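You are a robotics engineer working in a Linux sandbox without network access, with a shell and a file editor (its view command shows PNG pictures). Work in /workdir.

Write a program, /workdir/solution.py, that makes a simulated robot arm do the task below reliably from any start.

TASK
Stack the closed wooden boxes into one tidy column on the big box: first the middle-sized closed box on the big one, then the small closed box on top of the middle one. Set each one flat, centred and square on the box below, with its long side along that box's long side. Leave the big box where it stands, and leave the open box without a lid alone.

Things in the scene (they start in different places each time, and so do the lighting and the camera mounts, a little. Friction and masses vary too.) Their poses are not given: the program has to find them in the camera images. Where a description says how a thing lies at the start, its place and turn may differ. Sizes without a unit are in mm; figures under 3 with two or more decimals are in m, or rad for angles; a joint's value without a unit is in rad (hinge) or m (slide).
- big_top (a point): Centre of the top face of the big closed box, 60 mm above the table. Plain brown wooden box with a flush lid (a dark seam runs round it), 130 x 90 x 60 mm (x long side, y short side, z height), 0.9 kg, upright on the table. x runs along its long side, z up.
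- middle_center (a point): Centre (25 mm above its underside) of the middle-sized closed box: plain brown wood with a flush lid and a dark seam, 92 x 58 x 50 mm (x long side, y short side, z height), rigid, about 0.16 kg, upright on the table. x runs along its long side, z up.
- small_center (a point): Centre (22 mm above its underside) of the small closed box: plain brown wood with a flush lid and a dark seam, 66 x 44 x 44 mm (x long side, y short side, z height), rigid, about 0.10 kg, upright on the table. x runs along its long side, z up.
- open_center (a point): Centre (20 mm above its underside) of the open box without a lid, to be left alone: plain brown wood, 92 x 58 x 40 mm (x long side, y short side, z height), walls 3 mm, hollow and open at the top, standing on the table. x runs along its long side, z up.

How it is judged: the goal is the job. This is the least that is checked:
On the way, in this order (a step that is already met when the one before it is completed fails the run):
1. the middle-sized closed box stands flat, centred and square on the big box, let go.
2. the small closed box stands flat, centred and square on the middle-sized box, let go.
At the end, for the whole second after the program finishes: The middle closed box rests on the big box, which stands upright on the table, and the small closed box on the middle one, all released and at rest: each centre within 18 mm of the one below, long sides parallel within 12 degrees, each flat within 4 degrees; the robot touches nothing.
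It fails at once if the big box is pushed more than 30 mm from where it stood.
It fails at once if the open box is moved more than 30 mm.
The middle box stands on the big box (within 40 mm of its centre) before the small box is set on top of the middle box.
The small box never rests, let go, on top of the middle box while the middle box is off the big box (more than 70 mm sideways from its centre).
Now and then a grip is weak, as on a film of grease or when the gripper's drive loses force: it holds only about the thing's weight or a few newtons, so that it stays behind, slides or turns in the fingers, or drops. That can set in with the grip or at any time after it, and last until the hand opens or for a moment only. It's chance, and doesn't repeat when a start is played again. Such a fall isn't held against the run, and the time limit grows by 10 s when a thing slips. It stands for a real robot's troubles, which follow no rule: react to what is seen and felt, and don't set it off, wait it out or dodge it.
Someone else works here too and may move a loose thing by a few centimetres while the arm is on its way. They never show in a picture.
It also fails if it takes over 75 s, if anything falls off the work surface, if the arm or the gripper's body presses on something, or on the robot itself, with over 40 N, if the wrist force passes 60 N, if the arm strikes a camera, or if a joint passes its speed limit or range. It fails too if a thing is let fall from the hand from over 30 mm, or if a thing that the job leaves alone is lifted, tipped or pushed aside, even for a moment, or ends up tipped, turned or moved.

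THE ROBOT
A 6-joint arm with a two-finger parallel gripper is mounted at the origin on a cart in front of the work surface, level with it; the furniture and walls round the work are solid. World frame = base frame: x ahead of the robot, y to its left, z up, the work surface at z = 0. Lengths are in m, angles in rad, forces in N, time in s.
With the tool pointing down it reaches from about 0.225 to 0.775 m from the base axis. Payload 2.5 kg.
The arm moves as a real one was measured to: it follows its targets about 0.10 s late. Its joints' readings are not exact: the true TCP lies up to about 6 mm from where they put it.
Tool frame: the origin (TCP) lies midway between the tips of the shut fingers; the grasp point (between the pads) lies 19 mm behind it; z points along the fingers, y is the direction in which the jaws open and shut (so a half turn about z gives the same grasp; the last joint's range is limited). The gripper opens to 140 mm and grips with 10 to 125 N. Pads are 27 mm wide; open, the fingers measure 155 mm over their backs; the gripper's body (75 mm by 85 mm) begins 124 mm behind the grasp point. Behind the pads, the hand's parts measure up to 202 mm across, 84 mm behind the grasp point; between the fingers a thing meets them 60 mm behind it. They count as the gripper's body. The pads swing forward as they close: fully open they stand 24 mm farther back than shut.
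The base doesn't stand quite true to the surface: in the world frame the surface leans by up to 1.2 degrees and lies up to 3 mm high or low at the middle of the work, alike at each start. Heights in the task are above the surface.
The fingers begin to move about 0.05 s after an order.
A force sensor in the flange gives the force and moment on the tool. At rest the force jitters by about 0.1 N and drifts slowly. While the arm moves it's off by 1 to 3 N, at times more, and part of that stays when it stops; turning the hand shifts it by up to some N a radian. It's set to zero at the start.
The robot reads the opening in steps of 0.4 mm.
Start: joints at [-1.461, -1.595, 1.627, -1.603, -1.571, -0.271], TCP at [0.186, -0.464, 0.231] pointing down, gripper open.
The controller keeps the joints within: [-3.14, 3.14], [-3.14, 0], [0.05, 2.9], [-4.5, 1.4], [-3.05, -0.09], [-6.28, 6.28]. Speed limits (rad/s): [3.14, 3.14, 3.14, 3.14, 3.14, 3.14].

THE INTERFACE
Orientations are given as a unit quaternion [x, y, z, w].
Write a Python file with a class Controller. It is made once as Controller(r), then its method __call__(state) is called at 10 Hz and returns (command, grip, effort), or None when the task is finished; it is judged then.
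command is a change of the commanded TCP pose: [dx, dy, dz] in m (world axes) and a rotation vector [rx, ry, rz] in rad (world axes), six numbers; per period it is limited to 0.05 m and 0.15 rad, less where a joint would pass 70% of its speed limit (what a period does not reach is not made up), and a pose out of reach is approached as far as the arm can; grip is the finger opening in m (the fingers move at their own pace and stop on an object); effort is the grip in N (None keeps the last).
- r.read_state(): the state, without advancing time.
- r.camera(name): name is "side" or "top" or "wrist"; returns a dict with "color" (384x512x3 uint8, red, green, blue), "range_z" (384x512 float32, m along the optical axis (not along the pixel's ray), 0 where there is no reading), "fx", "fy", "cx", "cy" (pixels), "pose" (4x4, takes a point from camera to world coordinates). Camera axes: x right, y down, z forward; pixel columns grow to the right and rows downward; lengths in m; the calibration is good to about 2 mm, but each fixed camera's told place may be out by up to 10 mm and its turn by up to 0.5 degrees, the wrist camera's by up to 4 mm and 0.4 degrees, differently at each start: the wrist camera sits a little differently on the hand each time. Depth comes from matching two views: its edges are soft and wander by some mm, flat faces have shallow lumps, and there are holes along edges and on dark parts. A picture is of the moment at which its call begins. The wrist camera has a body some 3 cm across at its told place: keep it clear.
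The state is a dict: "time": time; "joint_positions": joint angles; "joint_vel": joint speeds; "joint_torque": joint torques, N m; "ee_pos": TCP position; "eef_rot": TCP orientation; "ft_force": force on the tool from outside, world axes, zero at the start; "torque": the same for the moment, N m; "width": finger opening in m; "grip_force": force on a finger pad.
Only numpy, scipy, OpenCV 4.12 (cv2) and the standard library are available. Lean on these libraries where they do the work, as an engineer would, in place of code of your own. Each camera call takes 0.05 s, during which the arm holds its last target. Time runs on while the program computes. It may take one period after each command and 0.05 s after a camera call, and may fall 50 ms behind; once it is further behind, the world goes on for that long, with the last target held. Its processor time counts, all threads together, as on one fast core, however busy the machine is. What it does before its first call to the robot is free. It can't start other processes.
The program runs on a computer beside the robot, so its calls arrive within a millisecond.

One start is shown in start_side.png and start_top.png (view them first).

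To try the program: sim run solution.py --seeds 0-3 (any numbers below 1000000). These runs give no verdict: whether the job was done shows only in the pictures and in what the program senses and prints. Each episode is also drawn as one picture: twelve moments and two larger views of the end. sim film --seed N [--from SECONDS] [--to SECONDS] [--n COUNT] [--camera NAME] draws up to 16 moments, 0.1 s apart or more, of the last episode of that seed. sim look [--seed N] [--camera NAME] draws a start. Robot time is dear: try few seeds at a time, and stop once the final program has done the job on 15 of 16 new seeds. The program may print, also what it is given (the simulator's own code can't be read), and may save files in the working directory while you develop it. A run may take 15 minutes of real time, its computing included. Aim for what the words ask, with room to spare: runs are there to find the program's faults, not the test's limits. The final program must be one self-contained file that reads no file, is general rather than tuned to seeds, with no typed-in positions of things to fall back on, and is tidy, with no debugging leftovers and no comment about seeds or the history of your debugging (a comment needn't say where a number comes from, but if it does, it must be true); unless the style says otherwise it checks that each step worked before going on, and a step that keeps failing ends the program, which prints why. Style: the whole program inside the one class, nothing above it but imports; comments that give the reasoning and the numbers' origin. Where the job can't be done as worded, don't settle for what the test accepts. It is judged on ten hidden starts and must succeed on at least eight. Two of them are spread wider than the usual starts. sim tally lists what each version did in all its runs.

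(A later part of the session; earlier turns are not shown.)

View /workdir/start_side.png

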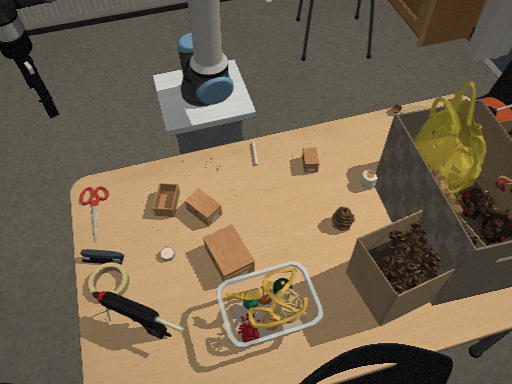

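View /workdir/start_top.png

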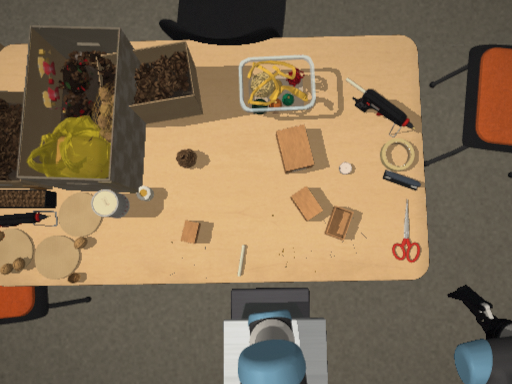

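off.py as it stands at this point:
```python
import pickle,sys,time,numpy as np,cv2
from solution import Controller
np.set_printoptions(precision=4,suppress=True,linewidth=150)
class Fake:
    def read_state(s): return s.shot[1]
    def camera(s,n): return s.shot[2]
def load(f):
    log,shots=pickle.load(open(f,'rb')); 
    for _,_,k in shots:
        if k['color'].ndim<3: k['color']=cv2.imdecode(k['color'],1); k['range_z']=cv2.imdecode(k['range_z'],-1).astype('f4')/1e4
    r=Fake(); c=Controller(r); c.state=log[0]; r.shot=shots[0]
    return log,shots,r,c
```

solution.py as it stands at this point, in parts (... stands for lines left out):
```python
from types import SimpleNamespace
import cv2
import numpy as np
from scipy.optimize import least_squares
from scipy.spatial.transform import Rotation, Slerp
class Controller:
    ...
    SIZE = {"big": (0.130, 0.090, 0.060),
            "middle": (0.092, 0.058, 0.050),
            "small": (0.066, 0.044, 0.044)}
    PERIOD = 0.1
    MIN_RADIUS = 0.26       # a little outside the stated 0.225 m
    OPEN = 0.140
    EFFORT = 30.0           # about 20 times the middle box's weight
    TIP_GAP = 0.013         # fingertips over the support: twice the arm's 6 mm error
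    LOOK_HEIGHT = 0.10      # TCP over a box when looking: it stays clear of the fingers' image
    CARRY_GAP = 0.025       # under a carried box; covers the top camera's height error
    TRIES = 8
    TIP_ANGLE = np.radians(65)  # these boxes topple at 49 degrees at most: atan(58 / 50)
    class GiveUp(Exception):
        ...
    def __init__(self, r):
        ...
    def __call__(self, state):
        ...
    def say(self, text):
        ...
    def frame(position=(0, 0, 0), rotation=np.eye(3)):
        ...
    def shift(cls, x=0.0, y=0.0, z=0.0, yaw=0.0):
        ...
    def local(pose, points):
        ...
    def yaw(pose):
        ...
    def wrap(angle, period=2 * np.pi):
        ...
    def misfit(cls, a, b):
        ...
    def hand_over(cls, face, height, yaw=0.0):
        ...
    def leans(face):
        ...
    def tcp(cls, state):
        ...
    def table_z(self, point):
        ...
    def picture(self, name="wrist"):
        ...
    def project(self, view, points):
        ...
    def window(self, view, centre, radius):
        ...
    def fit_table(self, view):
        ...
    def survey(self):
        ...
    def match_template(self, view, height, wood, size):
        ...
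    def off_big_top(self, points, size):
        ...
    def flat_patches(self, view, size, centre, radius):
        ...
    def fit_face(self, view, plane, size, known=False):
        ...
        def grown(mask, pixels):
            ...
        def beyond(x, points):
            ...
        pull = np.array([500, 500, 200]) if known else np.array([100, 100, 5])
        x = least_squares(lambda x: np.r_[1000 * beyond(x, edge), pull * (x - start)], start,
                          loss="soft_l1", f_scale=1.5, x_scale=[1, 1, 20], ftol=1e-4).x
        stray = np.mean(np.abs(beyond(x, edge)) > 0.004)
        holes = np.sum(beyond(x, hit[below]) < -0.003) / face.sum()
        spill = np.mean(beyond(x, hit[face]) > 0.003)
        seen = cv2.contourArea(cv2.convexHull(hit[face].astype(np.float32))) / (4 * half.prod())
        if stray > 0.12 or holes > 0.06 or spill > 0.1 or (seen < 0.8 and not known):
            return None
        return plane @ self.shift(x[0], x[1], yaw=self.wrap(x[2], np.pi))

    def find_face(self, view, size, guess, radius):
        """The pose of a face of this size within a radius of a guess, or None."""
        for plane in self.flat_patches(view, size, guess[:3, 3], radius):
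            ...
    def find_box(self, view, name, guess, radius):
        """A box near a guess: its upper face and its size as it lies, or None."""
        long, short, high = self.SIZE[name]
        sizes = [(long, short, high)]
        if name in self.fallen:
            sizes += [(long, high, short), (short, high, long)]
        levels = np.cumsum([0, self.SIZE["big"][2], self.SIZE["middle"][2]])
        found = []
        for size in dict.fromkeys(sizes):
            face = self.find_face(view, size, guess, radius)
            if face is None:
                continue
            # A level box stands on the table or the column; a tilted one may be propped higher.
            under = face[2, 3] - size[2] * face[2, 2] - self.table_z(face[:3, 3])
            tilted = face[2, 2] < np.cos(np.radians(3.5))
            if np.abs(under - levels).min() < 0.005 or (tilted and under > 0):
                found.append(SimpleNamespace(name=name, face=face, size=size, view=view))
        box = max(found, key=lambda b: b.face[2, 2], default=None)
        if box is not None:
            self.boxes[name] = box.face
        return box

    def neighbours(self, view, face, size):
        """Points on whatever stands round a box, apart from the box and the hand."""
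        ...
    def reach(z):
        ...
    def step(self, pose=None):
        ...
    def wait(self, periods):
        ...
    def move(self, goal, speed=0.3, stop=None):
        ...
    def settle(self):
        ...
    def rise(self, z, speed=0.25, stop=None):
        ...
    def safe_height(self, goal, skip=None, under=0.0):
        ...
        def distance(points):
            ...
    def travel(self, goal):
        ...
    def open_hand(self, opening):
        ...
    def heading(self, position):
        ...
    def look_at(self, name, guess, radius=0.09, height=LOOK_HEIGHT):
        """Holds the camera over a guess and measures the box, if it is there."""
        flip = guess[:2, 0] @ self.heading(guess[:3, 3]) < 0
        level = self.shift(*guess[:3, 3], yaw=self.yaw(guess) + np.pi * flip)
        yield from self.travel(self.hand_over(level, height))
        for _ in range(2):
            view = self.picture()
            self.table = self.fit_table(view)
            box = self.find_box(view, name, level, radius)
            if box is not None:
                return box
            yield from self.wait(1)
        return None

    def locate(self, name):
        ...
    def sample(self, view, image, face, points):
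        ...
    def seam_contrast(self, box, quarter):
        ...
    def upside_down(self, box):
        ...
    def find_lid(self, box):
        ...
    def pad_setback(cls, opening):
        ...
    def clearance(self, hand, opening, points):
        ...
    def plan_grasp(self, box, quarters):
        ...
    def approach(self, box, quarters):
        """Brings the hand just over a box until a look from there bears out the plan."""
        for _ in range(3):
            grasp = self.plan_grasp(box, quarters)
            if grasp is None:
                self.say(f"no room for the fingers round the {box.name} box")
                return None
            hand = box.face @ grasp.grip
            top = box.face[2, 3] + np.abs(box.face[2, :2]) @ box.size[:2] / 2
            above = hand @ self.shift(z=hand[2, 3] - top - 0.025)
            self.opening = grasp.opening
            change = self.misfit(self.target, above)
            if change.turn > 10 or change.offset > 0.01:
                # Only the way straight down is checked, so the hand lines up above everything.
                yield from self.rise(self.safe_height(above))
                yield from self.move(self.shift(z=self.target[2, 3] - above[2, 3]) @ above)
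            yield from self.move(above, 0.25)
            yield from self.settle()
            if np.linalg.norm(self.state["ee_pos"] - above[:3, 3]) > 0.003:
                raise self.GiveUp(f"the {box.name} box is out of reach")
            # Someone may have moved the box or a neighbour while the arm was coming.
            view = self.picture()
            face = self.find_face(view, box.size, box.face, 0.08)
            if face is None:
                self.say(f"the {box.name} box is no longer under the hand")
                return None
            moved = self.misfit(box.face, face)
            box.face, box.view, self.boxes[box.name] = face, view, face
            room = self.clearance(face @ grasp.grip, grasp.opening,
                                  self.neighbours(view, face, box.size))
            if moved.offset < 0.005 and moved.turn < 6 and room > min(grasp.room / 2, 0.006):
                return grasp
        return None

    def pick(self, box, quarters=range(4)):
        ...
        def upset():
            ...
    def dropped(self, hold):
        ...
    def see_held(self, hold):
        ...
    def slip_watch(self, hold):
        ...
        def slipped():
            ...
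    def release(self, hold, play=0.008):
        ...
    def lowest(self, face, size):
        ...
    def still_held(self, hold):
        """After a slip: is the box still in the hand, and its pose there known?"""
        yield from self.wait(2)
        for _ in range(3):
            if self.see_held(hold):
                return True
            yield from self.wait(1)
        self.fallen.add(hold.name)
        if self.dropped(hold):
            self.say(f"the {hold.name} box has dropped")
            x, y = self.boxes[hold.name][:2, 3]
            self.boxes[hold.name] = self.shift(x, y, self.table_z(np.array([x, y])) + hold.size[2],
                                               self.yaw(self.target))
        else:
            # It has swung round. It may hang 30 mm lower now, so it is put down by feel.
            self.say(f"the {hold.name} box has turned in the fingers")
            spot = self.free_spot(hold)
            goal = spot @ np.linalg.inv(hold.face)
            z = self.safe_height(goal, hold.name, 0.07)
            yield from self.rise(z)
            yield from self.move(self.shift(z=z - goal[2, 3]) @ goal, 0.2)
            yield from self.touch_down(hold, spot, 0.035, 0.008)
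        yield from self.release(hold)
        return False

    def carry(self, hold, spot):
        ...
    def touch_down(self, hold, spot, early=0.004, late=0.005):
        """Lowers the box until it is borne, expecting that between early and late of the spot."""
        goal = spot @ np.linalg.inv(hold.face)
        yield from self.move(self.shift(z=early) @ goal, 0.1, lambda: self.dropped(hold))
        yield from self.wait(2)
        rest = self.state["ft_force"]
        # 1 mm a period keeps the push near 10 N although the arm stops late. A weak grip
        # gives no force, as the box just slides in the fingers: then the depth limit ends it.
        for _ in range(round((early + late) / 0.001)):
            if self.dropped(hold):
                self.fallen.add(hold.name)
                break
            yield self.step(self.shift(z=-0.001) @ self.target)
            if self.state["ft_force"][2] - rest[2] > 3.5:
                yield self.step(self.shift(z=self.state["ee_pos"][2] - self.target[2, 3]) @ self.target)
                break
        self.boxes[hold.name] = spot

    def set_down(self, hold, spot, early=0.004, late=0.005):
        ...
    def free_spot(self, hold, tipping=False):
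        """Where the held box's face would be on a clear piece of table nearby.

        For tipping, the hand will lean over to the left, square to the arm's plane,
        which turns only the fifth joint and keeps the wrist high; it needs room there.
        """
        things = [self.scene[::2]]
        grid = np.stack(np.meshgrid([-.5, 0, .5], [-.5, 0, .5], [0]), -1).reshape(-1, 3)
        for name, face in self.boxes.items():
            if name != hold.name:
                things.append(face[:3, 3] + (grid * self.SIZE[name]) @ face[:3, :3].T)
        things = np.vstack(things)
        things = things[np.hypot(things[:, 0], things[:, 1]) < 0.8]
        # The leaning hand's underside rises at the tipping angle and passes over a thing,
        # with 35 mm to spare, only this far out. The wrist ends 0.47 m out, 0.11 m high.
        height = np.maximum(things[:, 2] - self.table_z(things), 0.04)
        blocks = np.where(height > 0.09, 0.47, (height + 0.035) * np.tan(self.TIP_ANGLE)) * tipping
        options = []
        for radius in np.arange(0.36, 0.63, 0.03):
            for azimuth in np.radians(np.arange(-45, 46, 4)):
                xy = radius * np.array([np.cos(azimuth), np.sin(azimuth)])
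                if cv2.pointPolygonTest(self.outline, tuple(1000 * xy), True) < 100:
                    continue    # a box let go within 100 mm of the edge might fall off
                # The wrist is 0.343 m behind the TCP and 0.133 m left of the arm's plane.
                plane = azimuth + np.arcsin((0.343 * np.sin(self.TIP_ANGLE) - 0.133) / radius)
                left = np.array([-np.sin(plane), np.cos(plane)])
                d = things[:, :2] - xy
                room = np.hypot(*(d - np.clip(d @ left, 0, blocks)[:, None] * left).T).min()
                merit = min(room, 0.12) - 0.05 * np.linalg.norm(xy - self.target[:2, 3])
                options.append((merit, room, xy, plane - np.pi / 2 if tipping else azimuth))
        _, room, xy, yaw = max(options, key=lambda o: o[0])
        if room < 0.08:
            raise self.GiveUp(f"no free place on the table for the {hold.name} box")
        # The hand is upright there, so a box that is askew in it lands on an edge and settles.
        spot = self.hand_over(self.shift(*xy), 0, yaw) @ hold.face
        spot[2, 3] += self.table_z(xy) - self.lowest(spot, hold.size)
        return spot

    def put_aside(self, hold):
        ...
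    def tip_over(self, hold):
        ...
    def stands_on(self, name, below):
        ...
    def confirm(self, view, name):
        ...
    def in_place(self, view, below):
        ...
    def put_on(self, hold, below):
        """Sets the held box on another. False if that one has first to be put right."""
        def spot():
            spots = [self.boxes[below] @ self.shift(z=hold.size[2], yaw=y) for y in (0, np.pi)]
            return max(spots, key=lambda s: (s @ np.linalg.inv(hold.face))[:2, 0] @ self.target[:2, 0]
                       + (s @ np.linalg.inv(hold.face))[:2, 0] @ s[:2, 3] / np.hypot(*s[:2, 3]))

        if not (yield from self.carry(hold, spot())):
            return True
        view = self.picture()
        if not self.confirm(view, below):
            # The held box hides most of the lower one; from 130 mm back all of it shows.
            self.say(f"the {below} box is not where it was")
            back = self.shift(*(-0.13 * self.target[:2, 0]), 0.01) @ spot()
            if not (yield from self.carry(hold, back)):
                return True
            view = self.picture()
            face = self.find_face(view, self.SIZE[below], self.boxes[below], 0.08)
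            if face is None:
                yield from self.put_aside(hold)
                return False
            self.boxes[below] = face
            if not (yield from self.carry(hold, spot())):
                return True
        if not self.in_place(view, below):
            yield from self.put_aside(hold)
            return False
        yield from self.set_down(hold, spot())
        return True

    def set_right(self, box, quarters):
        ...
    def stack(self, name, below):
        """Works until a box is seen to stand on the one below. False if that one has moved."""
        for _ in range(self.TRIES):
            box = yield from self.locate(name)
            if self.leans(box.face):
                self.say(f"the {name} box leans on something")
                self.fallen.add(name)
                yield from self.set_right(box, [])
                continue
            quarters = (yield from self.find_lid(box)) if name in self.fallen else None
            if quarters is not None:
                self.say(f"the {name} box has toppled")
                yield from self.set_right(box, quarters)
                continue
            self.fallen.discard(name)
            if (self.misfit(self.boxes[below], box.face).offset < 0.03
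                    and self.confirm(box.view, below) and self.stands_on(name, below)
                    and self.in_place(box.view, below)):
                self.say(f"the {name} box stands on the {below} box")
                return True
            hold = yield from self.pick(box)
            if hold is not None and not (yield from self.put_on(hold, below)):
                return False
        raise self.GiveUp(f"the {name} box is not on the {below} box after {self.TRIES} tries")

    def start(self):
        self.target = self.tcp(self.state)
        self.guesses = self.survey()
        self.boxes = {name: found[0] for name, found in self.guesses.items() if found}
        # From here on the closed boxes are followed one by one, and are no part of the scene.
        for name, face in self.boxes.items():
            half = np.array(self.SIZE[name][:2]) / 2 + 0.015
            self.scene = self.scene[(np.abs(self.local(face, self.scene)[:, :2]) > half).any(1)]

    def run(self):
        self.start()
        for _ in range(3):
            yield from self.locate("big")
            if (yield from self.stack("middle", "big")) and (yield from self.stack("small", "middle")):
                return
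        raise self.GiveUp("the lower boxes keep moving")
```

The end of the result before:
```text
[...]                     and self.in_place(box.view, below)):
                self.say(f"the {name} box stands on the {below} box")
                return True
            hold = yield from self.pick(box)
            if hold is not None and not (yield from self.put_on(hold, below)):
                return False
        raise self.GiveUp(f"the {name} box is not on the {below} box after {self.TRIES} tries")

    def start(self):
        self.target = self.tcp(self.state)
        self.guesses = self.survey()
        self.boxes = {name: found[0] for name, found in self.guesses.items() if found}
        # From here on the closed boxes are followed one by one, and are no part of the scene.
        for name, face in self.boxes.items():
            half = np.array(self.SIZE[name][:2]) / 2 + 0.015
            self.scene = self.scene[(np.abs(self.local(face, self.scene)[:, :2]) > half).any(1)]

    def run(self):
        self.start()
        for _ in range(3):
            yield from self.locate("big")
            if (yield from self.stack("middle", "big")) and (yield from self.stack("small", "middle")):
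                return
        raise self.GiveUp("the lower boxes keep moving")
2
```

```bash
cd /workdir; python3 - <<'E'
s=open('solution.py').read()
def rep(a,b):
    global s
    assert s.count(a)==1,a
    s=s.replace(a,b)
rep("""        for _ in range(3):
            yield from self.locate("big")
            if (yield from self.stack("middle", "big")) and (yield from self.stack("small", "middle")):
                return
""","""        yield from self.locate("big")
        for _ in range(3):
            if not (yield from self.stack("middle", "big")):
                yield from self.locate("big")
            elif (yield from self.stack("small", "middle")):
                return
""")
rep("""            x, y = self.boxes[hold.name][:2, 3]
            self.boxes[hold.name] = self.shift(x, y, self.table_z(np.array([x, y])) + hold.size[2],
                                               self.yaw(self.target))
""","""            # Until it is seen again, it is taken to lie on the highest thing it could have hit.
            xy = self.boxes.pop(hold.name)[:2, 3]
            tops = [f[2, 3] for f in self.boxes.values() if np.hypot(*(f[:2, 3] - xy)) < 0.07]
            z = max([self.table_z(xy), *tops]) + hold.size[2]
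            self.boxes[hold.name] = self.shift(*xy, z, self.yaw(self.target))
""")
rep("""        if box is not None:
            return box
        around =""","""        if box is not None:
            # The seam is only a pixel or two wide, so a fallen box needs a close, central look.
            if name in self.fallen and np.linalg.norm(box.face[:3, 3] - last[:3, 3]) > 0.05:
                return (yield from self.look_at(name, box.face)) or box
            return box
        around =""")
rep("which turns only the fifth joint and keeps the wrist high; it needs room there.","which keeps the wrist high; it needs room on that side.")
rep("""                self.say(f"the {name} box stands on the {below} box")
""","""                error = self.misfit(self.boxes[below], box.face)
                self.say(f"the {name} box stands on the {below} box: {1000 * error.offset:.1f} mm "
                         f"off centre, turned {error.turn:.1f} deg, tilted {error.tilt:.1f} deg")
""")
rep("""        def spot():
            spots = [self.boxes[below] @ self.shift(z=hold.size[2], yaw=y) for y in (0, np.pi)]
            return max(spots, key=lambda s: (s @ np.linalg.inv(hold.face))[:2, 0] @ self.target[:2, 0]
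                       + (s @ np.linalg.inv(hold.face))[:2, 0] @ s[:2, 3] / np.hypot(*s[:2, 3]))
""","""        def spot():
            # Of the two ways round, the one between turning least and facing outwards.
            base = self.boxes[below]
            wish = self.target[:2, 0] + base[:2, 3] / np.hypot(*base[:2, 3])
            flip = (base @ np.linalg.inv(hold.face))[:2, 0] @ wish < 0
            return base @ self.shift(z=hold.size[2], yaw=np.pi * flip)
""")
rep("""        if stray > 0.12""","""        # True faces give almost none of the three; a face 8 mm narrower gave 20 % of stray edge.
        if stray > 0.12""")
rep("""    def start(self):
""","""    def start(self):
        \"\"\"Surveys the table while the parked arm leaves the top camera a free view.\"\"\"
""")
open('solution.py','w').write(s)
E
sim run solution.py --seeds 100-107
```

```text
seed 100: ran (26.47 s, 0.32 s of it while the program computed)
  peaks (forces smoothed over 0.04 s; joint_speed as a share of its limit): {'wrist_N': 11.25, 'joint_speed': 0.37}
  printed:
     13.7 s  the middle box stands on the big box: 1.2 mm off centre, turned 1.3 deg, tilted 0.1 deg
     25.1 s  the small box stands on the middle box: 0.9 mm off centre, turned 0.0 deg, tilted 0.2 deg
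seed 101: ran (23.84 s, 0.29 s of it while the program computed)
  peaks (forces smoothed over 0.04 s; joint_speed as a share of its limit): {'wrist_N': 10.01, 'joint_speed': 0.33}
  printed:
     12.8 s  the middle box stands on the big box: 1.7 mm off centre, turned 0.3 deg, tilted 0.1 deg
     22.5 s  the small box stands on the middle box: 1.4 mm off centre, turned 0.5 deg, tilted 0.1 deg
seed 102: ran (24.51 s, 0.26 s of it while the program computed)
  peaks (forces smoothed over 0.04 s; joint_speed as a share of its limit): {'wrist_N': 22.01, 'joint_speed': 0.25}; upsets: ['middle_box was moved 26 mm at 1.3 s']
  printed:
     13.3 s  the middle box stands on the big box: 0.7 mm off centre, turned 0.2 deg, tilted 0.2 deg
     18.2 s  the small box slips
     23.2 s  the small box stands on the middle box: 0.9 mm off centre, turned 0.8 deg, tilted 0.8 deg
seed 103: ran (25.33 s, 0.23 s of it while the program computed)
  peaks (forces smoothed over 0.04 s; joint_speed as a share of its limit): {'wrist_N': 25.01, 'joint_speed': 0.28}; upsets: ['middle_box was moved 18 mm at 3.2 s']
  printed:
     13.7 s  the middle box stands on the big box: 1.3 mm off centre, turned 0.9 deg, tilted 0.2 deg
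     24.0 s  the small box stands on the middle box: 0.7 mm off centre, turned 0.4 deg, tilted 0.5 deg
seed 104: ran (25.32 s, 0.12 s of it while the program computed)
  peaks (forces smoothed over 0.04 s; joint_speed as a share of its limit): {'wrist_N': 8.57, 'joint_speed': 0.25}
  printed:
     13.8 s  the middle box stands on the big box: 1.3 mm off centre, turned 1.0 deg, tilted 0.1 deg
     24.0 s  the small box stands on the middle box: 0.4 mm off centre, turned 1.4 deg, tilted 0.3 deg
seed 105: ran (24.74 s, 0.24 s of it while the program computed)
  peaks (forces smoothed over 0.04 s; joint_speed as a share of its limit): {'wrist_N': 11.22, 'joint_speed': 0.24}; upsets: ['middle_box was moved 29 mm at 2.0 s']
  printed:
     13.1 s  the middle box stands on the big box: 0.6 mm off centre, turned 0.4 deg, tilted 0.0 deg
     23.4 s  the small box stands on the middle box: 1.0 mm off centre, turned 1.5 deg, tilted 0.2 deg
seed 106: ran (23.08 s, 0.33 s of it while the program computed)
  peaks (forces smoothed over 0.04 s; joint_speed as a share of its limit): {'wrist_N': 16.34, 'joint_speed': 0.31}
  printed:
     12.4 s  the middle box stands on the big box: 0.6 mm off centre, turned 0.1 deg, tilted 0.2 deg
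     21.7 s  the small box stands on the middle box: 0.8 mm off centre, turned 0.4 deg, tilted 0.1 deg
seed 107: ran (28.97 s, 0.42 s of it while the program computed)
  peaks (forces smoothed over 0.04 s; joint_speed as a share of its limit): {'wrist_N': 13.55, 'joint_speed': 0.23}
  printed:
      7.1 s  the middle box slips as it is lifted
     13.1 s  the middle box slips
     18.0 s  the middle box stands on the big box: 0.8 mm off centre, turned 0.4 deg, tilted 0.1 deg
     27.6 s  the small box stands on the middle box: 0.7 mm off centre, turned 0.9 deg, tilted 0.2 deg
seed 100 drawn, picture: /workdir/pics/film_32_100.png
seed 101 drawn, picture: /workdir/pics/film_32_101.png
seed 102 drawn, picture: /workdir/pics/film_32_102.png
seed 103 drawn, picture: /workdir/pics/film_32_103.png
seed 104 drawn, picture: /workdir/pics/film_32_104.png
seed 105 drawn, picture: /workdir/pics/film_32_105.png
seed 106 drawn, picture: /workdir/pics/film_32_106.png
seed 107 drawn, picture: /workdir/pics/film_32_107.png
8 run
```

```bash
cd /workdir; cat solution.py devtail.py > dev.py; sim run dev.py --seeds 103 | tee o.txt; python3 - <<'E'
from off import *
import re
log,shots,r,c=load(re.search(r'data/\S+',open('o.txt').read())[0])
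for a,s in zip(log,log[1:]):
    if np.linalg.norm(s['ft_force']-a['ft_force'])>3: print(round(s['time'],2),s['ee_pos'],round(s['width'],4),round(s['grip_force'],1),a['ft_force'].round(1),s['ft_force'].round(1))
E
```

View /workdir/pics/film_32_103.png

```text
seed 103: ran (25.62 s, 0.42 s of it while the program computed)
  peaks (forces smoothed over 0.04 s; joint_speed as a share of its limit): {'wrist_N': 24.82, 'joint_speed': 0.28}; upsets: ['middle_box was moved 18 mm at 3.1 s']
  printed:
     13.7 s  the middle box stands on the big box: 1.1 mm off centre, turned 0.7 deg, tilted 0.3 deg
     24.0 s  the small box stands on the middle box: 0.7 mm off centre, turned 0.2 deg, tilted 0.4 deg
    data/r923f2b57.pkl
seed 103 drawn, picture: /workdir/pics/film_33_103.png
1 run
4.88 [0.5532 0.1482 0.0941] 0.0941 0.0 [-3.5  3.2  2.1] [-4.   2.1 -1.5]
6.93 [0.5525 0.1472 0.0046] 0.0571 30.6 [-4.1  2.7  2.2] [-3.8  2.7 -3.2]
12.03 [ 0.5083 -0.1645  0.0669] 0.0571 32.5 [-4.3  2.8 -1.7] [-14.1   7.4  19.8]
12.13 [ 0.5082 -0.1645  0.067 ] 0.0571 32.0 [-14.1   7.4  19.8] [-12.7   6.6  15.3]
12.23 [ 0.5083 -0.1645  0.067 ] 0.0669 0.0 [-12.7   6.6  15.3] [-4.1  2.5  0.2]
17.53 [ 0.4194 -0.2805  0.0105] 0.0431 29.9 [-1.6  3.3  1.8] [-2.2  3.2 -1.9]
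22.48 [ 0.5084 -0.1646  0.1185] 0.0431 31.7 [-4.7  2.6 -0.8] [-10.9   7.3  18.2]
22.58 [ 0.5083 -0.1646  0.1185] 0.0431 31.3 [-10.9   7.3  18.2] [-9.8  6.5 13.4]
22.68 [ 0.5083 -0.1646  0.1186] 0.0529 0.0 [-9.8  6.5 13.4] [-4.5  3.   0.2]
```

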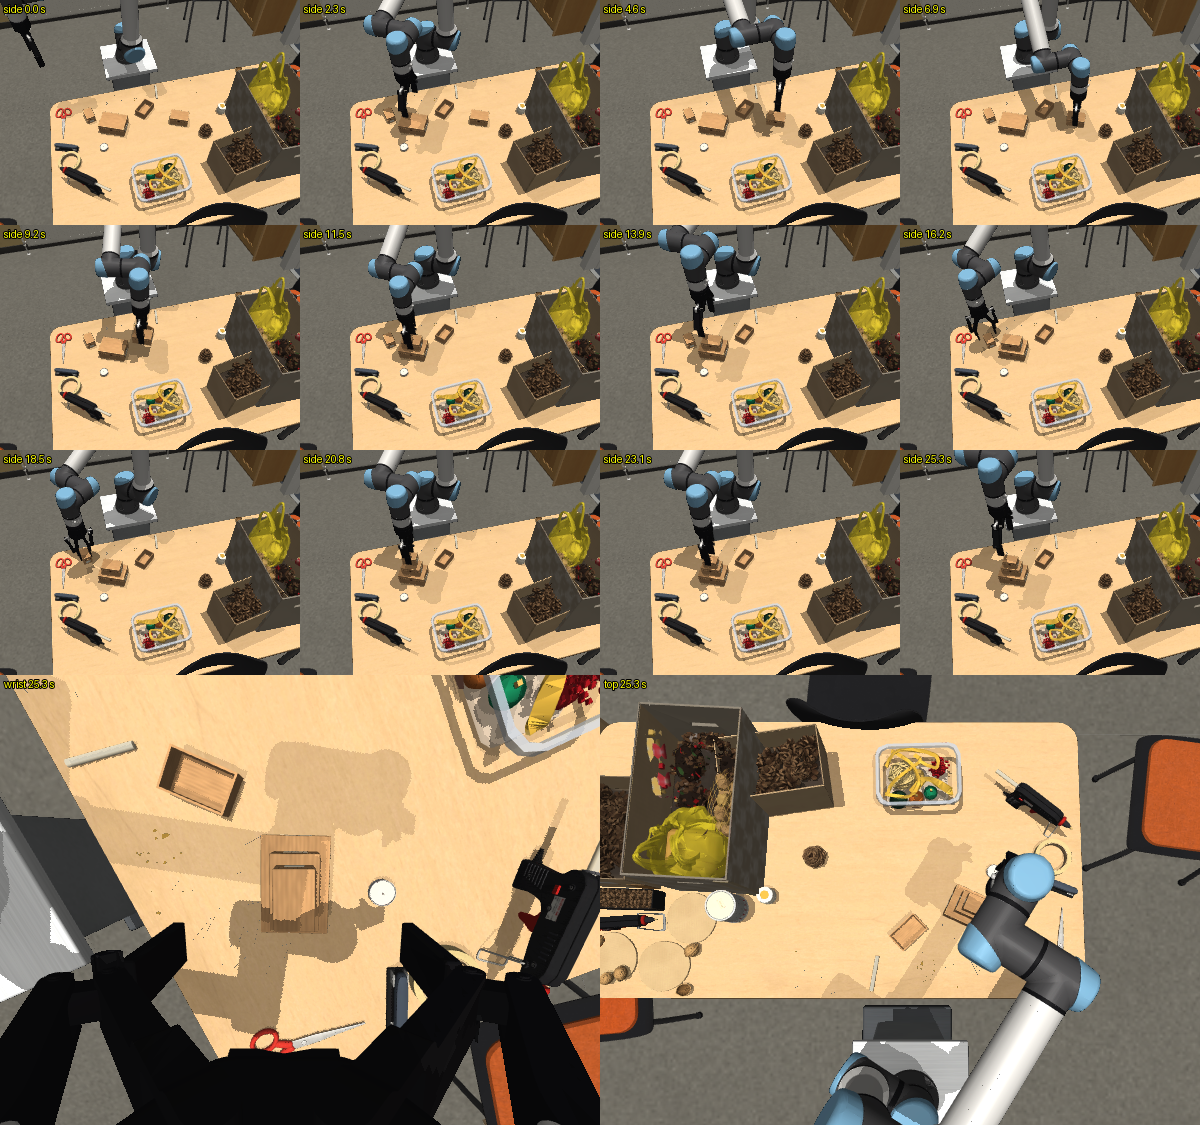

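```bash
cd /workdir; python3 - <<'E'
s=open('solution.py').read()
def rep(a,b):
    global s
    assert s.count(a)==1,a
    s=s.replace(a,b)
rep("""        # 1 mm a period keeps the push near 10 N although the arm stops late. A weak grip
        # gives no force, as the box just slides in the fingers: then the depth limit ends it.
        for _ in range(round((early + late) / 0.001)):
""","""        # Contact is stiff: steps of 1 mm were measured to push with up to 25 N, so the short
        # range over a box is covered in steps of 0.5 mm. A weak grip gives no force, as the
        # box just slides in the fingers: then the end of the range stops the hand.
        stride = min((early + late) / 18, 0.001)
        for _ in range(round((early + late) / stride)):
""")
rep("self.shift(z=-0.001) @ self.target)","self.shift(z=-stride) @ self.target)")
open('solution.py','w').write(s)
E
sim run solution.py --seeds 200-207 | grep -v -e drawn -e printed:;  sim run solution.py --seeds 208-215 | grep -v -e drawn -e printed:
```

```text
seed 200: ran (28.2 s, 0.25 s of it while the program computed)
  peaks (forces smoothed over 0.04 s; joint_speed as a share of its limit): {'wrist_N': 6.51, 'joint_speed': 0.43}
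     13.8 s  the middle box stands on the big box: 1.0 mm off centre, turned 0.8 deg, tilted 0.2 deg
     26.9 s  the small box stands on the middle box: 1.1 mm off centre, turned 1.8 deg, tilted 0.2 deg
seed 201: ran (25.4 s, 0.25 s of it while the program computed)
  peaks (forces smoothed over 0.04 s; joint_speed as a share of its limit): {'wrist_N': 11.97, 'joint_speed': 0.36}
     13.8 s  the middle box stands on the big box: 0.5 mm off centre, turned 0.7 deg, tilted 0.2 deg
     24.1 s  the small box stands on the middle box: 0.5 mm off centre, turned 1.3 deg, tilted 0.4 deg
seed 202: ran (27.42 s, 0.17 s of it while the program computed)
  peaks (forces smoothed over 0.04 s; joint_speed as a share of its limit): {'wrist_N': 9.45, 'joint_speed': 0.22}
     15.2 s  the middle box stands on the big box: 0.4 mm off centre, turned 0.4 deg, tilted 0.1 deg
     26.1 s  the small box stands on the middle box: 0.9 mm off centre, turned 1.7 deg, tilted 0.4 deg
seed 203: ran (33.17 s, 0.27 s of it while the program computed)
  peaks (forces smoothed over 0.04 s; joint_speed as a share of its limit): {'wrist_N': 9.19, 'joint_speed': 0.53}; upsets: ['middle_box was moved 23 mm at 3.5 s']
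      7.3 s  the middle box slips as it is lifted
     19.5 s  the middle box stands on the big box: 0.6 mm off centre, turned 0.6 deg, tilted 0.2 deg
     31.8 s  the small box stands on the middle box: 0.7 mm off centre, turned 1.2 deg, tilted 0.4 deg
seed 204: ran (26.57 s, 0.12 s of it while the program computed)
  peaks (forces smoothed over 0.04 s; joint_speed as a share of its limit): {'wrist_N': 8.74, 'joint_speed': 0.31}
     13.8 s  the middle box stands on the big box: 0.7 mm off centre, turned 0.4 deg, tilted 0.3 deg
     25.2 s  the small box stands on the middle box: 0.9 mm off centre, turned 1.1 deg, tilted 0.3 deg
seed 205: ran (25.2 s, 0.25 s of it while the program computed)
  peaks (forces smoothed over 0.04 s; joint_speed as a share of its limit): {'wrist_N': 10.05, 'joint_speed': 0.48}; upsets: ['middle_box was moved 21 mm at 3.2 s']
     13.9 s  the middle box stands on the big box: 1.1 mm off centre, turned 0.1 deg, tilted 0.3 deg
     23.9 s  the small box stands on the middle box: 0.3 mm off centre, turned 0.1 deg, tilted 0.2 deg
seed 206: ran (30.12 s, 0.22 s of it while the program computed)
  peaks (forces smoothed over 0.04 s; joint_speed as a share of its limit): {'wrist_N': 9.85, 'joint_speed': 0.41}; upsets: ['middle_box was moved 22 mm at 3.9 s']
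     18.6 s  the middle box stands on the big box: 0.9 mm off centre, turned 0.1 deg, tilted 0.3 deg
     28.8 s  the small box stands on the middle box: 0.5 mm off centre, turned 0.2 deg, tilted 0.2 deg
seed 207: ran (25.82 s, 0.17 s of it while the program computed)
  peaks (forces smoothed over 0.04 s; joint_speed as a share of its limit): {'wrist_N': 9.52, 'joint_speed': 0.51}; upsets: ['middle_box was moved 16 mm at 3.1 s']
     14.0 s  the middle box stands on the big box: 0.5 mm off centre, turned 0.6 deg, tilted 0.2 deg
     24.5 s  the small box stands on the middle box: 1.9 mm off centre, turned 0.4 deg, tilted 0.1 deg
8 run
seed 208: ran (27.37 s, 0.37 s of it while the program computed)
  peaks (forces smoothed over 0.04 s; joint_speed as a share of its limit): {'wrist_N': 8.36, 'joint_speed': 0.29}
     14.5 s  the middle box stands on the big box: 0.5 mm off centre, turned 0.7 deg, tilted 0.1 deg
     26.0 s  the small box stands on the middle box: 0.9 mm off centre, turned 0.1 deg, tilted 0.3 deg
seed 209: ran (28.06 s, 0.31 s of it while the program computed)
  peaks (forces smoothed over 0.04 s; joint_speed as a share of its limit): {'wrist_N': 7.3, 'joint_speed': 0.26}
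     15.1 s  the middle box stands on the big box: 0.9 mm off centre, turned 0.5 deg, tilted 0.1 deg
     26.7 s  the small box stands on the middle box: 2.1 mm off centre, turned 0.9 deg, tilted 0.2 deg
seed 210: ran (27.52 s, 0.38 s of it while the program computed)
  peaks (forces smoothed over 0.04 s; joint_speed as a share of its limit): {'wrist_N': 7.36, 'joint_speed': 0.37}; upsets: ['middle_box was moved 23 mm at 3.6 s']
     14.5 s  the middle box stands on the big box: 0.6 mm off centre, turned 0.6 deg, tilted 0.2 deg
     26.2 s  the small box stands on the middle box: 0.9 mm off centre, turned 0.4 deg, tilted 0.4 deg
seed 211: ran (26.87 s, 0.33 s of it while the program computed)
  peaks (forces smoothed over 0.04 s; joint_speed as a share of its limit): {'wrist_N': 8.86, 'joint_speed': 0.54}; upsets: ['middle_box was moved 22 mm at 3.6 s']
     14.2 s  the middle box stands on the big box: 1.0 mm off centre, turned 0.4 deg, tilted 0.2 deg
     25.5 s  the small box stands on the middle box: 1.2 mm off centre, turned 0.5 deg, tilted 0.4 deg
seed 212: ran (26.79 s, 0.19 s of it while the program computed)
  peaks (forces smoothed over 0.04 s; joint_speed as a share of its limit): {'wrist_N': 8.07, 'joint_speed': 0.38}
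     15.0 s  the middle box stands on the big box: 0.3 mm off centre, turned 0.4 deg, tilted 0.1 deg
     25.4 s  the small box stands on the middle box: 1.3 mm off centre, turned 0.2 deg, tilted 0.2 deg
seed 213: ran (27.14 s, 0.34 s of it while the program computed)
  peaks (forces smoothed over 0.04 s; joint_speed as a share of its limit): {'wrist_N': 5.95, 'joint_speed': 0.53}
     14.6 s  the middle box stands on the big box: 0.2 mm off centre, turned 0.3 deg, tilted 0.2 deg
     25.8 s  the small box stands on the middle box: 0.8 mm off centre, turned 0.6 deg, tilted 0.5 deg
seed 214: ran (25.3 s, 0.1 s of it while the program computed)
  peaks (forces smoothed over 0.04 s; joint_speed as a share of its limit): {'wrist_N': 7.97, 'joint_speed': 0.31}; upsets: ['middle_box was moved 24 mm at 3.2 s']
     13.6 s  the middle box stands on the big box: 0.6 mm off centre, turned 0.8 deg, tilted 0.1 deg
     23.9 s  the small box stands on the middle box: 1.4 mm off centre, turned 1.2 deg, tilted 0.2 deg
seed 215: ran (26.54 s, 0.24 s of it while the program computed)
  peaks (forces smoothed over 0.04 s; joint_speed as a share of its limit): {'wrist_N': 5.65, 'joint_speed': 0.42}; upsets: ['middle_box was moved 25 mm at 1.8 s']
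     14.3 s  the middle box stands on the big box: 0.6 mm off centre, turned 1.1 deg, tilted 0.1 deg
     25.2 s  the small box stands on the middle box: 0.7 mm off centre, turned 1.4 deg, tilted 0.2 deg
8 run
```

```bash
cd /workdir; python3 - <<'E'
import cv2,glob,numpy as np
ims=[]
for s in range(200,216):
    im=cv2.imread(glob.glob(f'pics/film_*_{s}.png')[0]); ims.append(cv2.resize(np.hstack([im[675:,100:500],im[675:1050,600:][np.linspace(0,374,im.shape[0]-675).astype(int)][:,130:510]]),(500,280)))
cv2.imwrite('m.png',np.vstack([np.hstack(ims[i:i+4]) for i in range(0,16,4)]))
E
sim tally solution.py; sed -n 296,500p solution.py | grep -n -i -e seed -e debug -e 'print(' ; python3 -m pyflakes solution.py 2>/dev/null; wc -l solution.py
```

View /workdir/m.png

```text
versions 1-7: 15 runs
version 8, dev.py: 1 runs, on seeds 6; peak wrist force 7 N, highest fall 9 mm, largest shift of a thing to be left alone 0 mm
version 9, dev.py: 1 runs, on seeds 7; peak wrist force 11 N, highest fall 6 mm, largest shift of a thing to be left alone 0 mm
version 10, dev.py: 1 runs, on seeds 3; peak wrist force 12 N, highest fall 42 mm, largest shift of a thing to be left alone 0 mm
version 11, dev.py: 1 runs, on seeds 6; peak wrist force 11 N, highest fall 9 mm, largest shift of a thing to be left alone 0 mm
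version 12, dev.py: 1 runs, on seeds 4; peak wrist force 10 N, highest fall 3 mm, largest shift of a thing to be left alone 0 mm
version 13, dev.py: 1 runs, on seeds 2; peak wrist force 60 N, highest fall 6 mm, largest shift of a thing to be left alone 0 mm
version 14, dev.py: 1 runs, on seeds 2; peak wrist force 50 N, highest fall 6 mm, largest shift of a thing to be left alone 0 mm
version 15, dev.py: 1 runs, on seeds 8; peak wrist force 17 N, highest fall 10 mm, largest shift of a thing to be left alone 0 mm
version 16, dev.py: 1 runs, on seeds 7; peak wrist force 9 N, highest fall 3 mm, largest shift of a thing to be left alone 0 mm
version 17, solution.py: 8 runs, on seeds 100-107; peak wrist force 25 N, highest fall 0 mm, largest shift of a thing to be left alone 0 mm
version 18, dev.py: 1 runs, on seeds 103; peak wrist force 25 N, highest fall 0 mm, largest shift of a thing to be left alone 0 mm
version 19, solution.py as it stands: 16 runs, on seeds 200-215; peak wrist force 12 N, highest fall 0 mm, largest shift of a thing to be left alone 0 mm
962 solution.py
```

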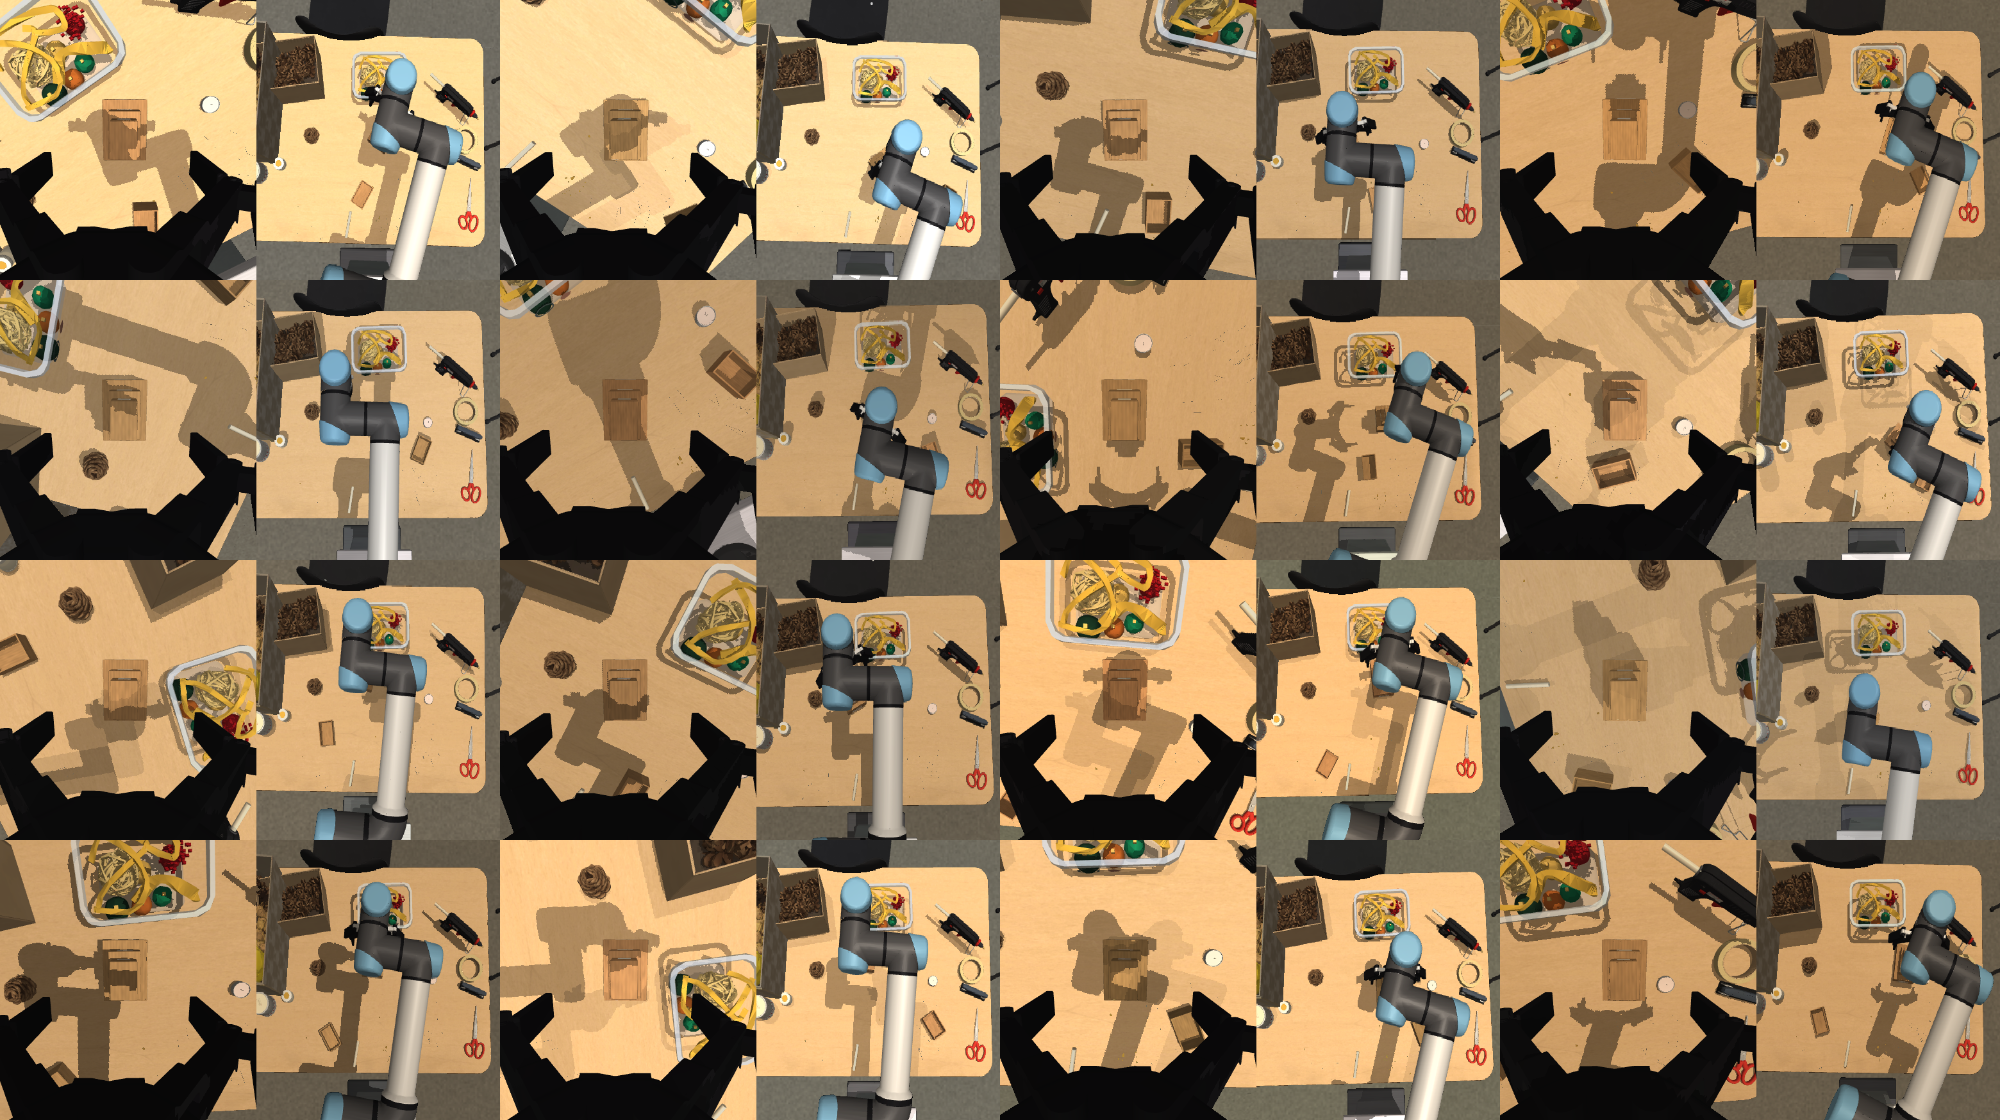

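```bash
cd /workdir; (cat solution.py devtail.py exp2.py; echo "CASE=('small',0,.034,0)") > dev.py; sim run dev.py --seeds 4; sim tally | tail -2; rm -rf data __pycache__ part.py t?.py a.py b.py v.py o.txt m.png n.png exp?.py dev*.py off.py probe.py; ls
```

```text
seed 4: ran (42.85 s, 0.85 s of it while the program computed)
  peaks (forces smoothed over 0.04 s; joint_speed as a share of its limit): {'wrist_N': 5.52, 'joint_speed': 0.41}
  printed:
     12.9 s  the middle box stands on the big box: 0.5 mm off centre, turned 0.2 deg, tilted 0.2 deg
     21.3 s  letting go
     23.2 s  the small box has dropped
     40.8 s  the small box stands on the middle box: 0.6 mm off centre, turned 0.3 deg, tilted 0.5 deg
    data/radf5d16c.pkl
seed 4 drawn, picture: /workdir/pics/film_50_4.png
1 run
version 19, solution.py as it stands: 16 runs, on seeds 200-215; peak wrist force 12 N, highest fall 0 mm, largest shift of a thing to be left alone 0 mm
version 20, dev.py: 1 runs, on seeds 4; peak wrist force 6 N, highest fall 43 mm, largest shift of a thing to be left alone 0 mm
pics
solution.py
start_side.png
start_top.png
```

View /workdir/pics/film_50_4.png

```bash
cd /workdir; sim film --seed 4 --from 21 --to 32 --n 12 --camera wrist
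```

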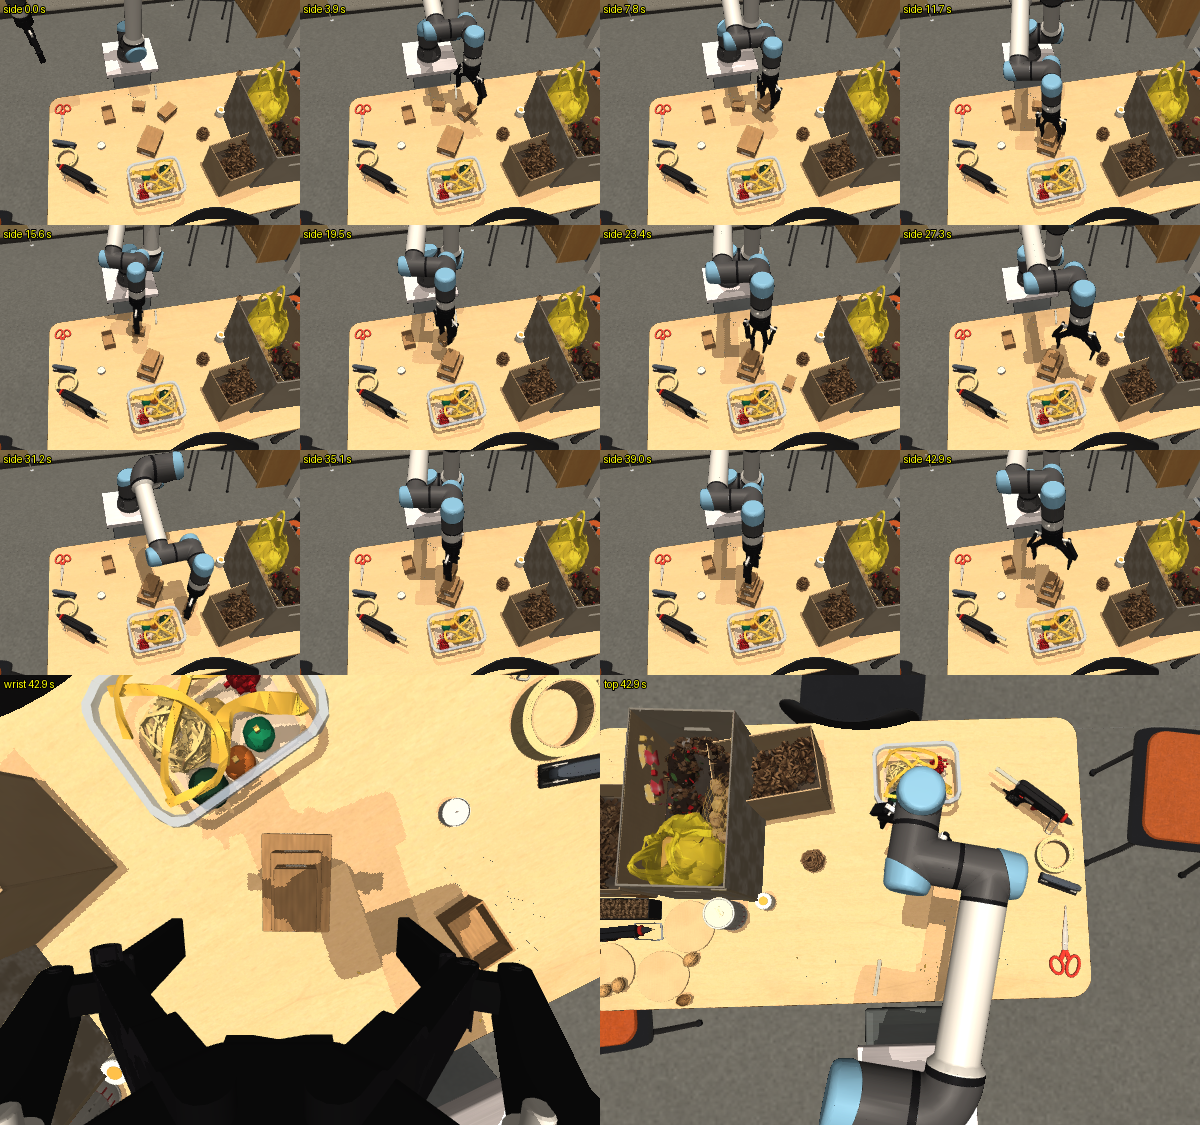

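```text
picture: /workdir/pics/part_3_4.png
```

```bash
cd /workdir; sim film --seed 4 --from 27.6 --to 29.4 --n 4 --camera wrist; python3 -c "
import cv2,glob,os
f=max(glob.glob('pics/part_*_4.png'),key=os.path.getmtime); im=cv2.imread(f); print(im.shape); cv2.imwrite('pics/zoom.png',cv2.resize(im,None,fx=2000/im.shape[1],fy=2000/im.shape[1],interpolation=2))"
```

View /workdir/pics/zoom.png

```text
picture: /workdir/pics/part_4_4.png
(900, 1200, 3)
```

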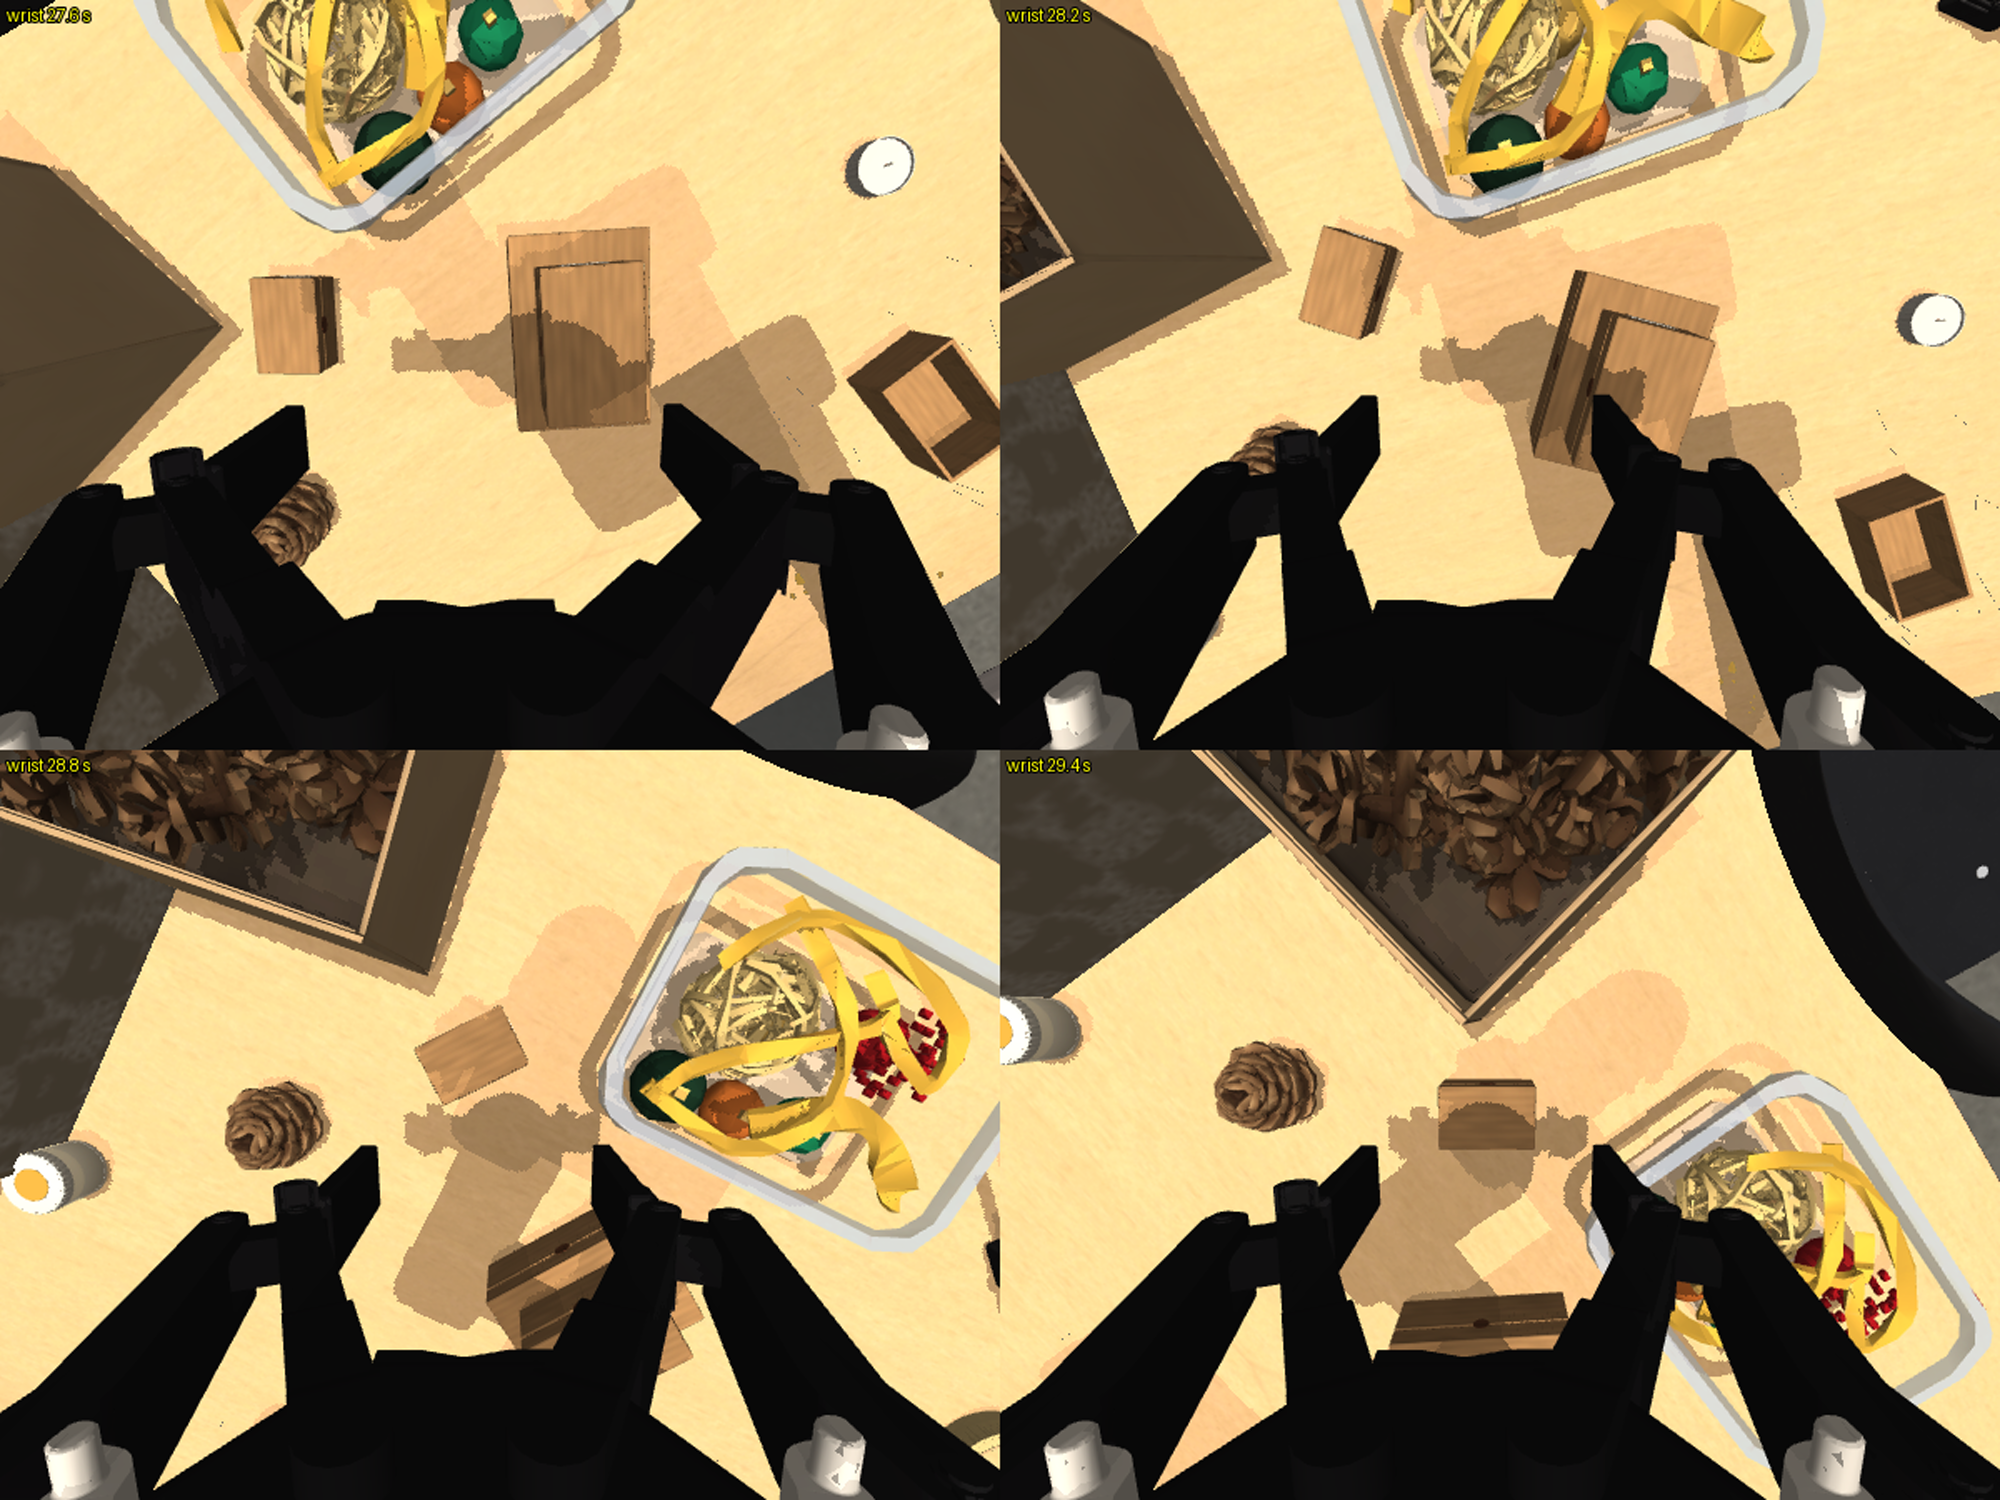

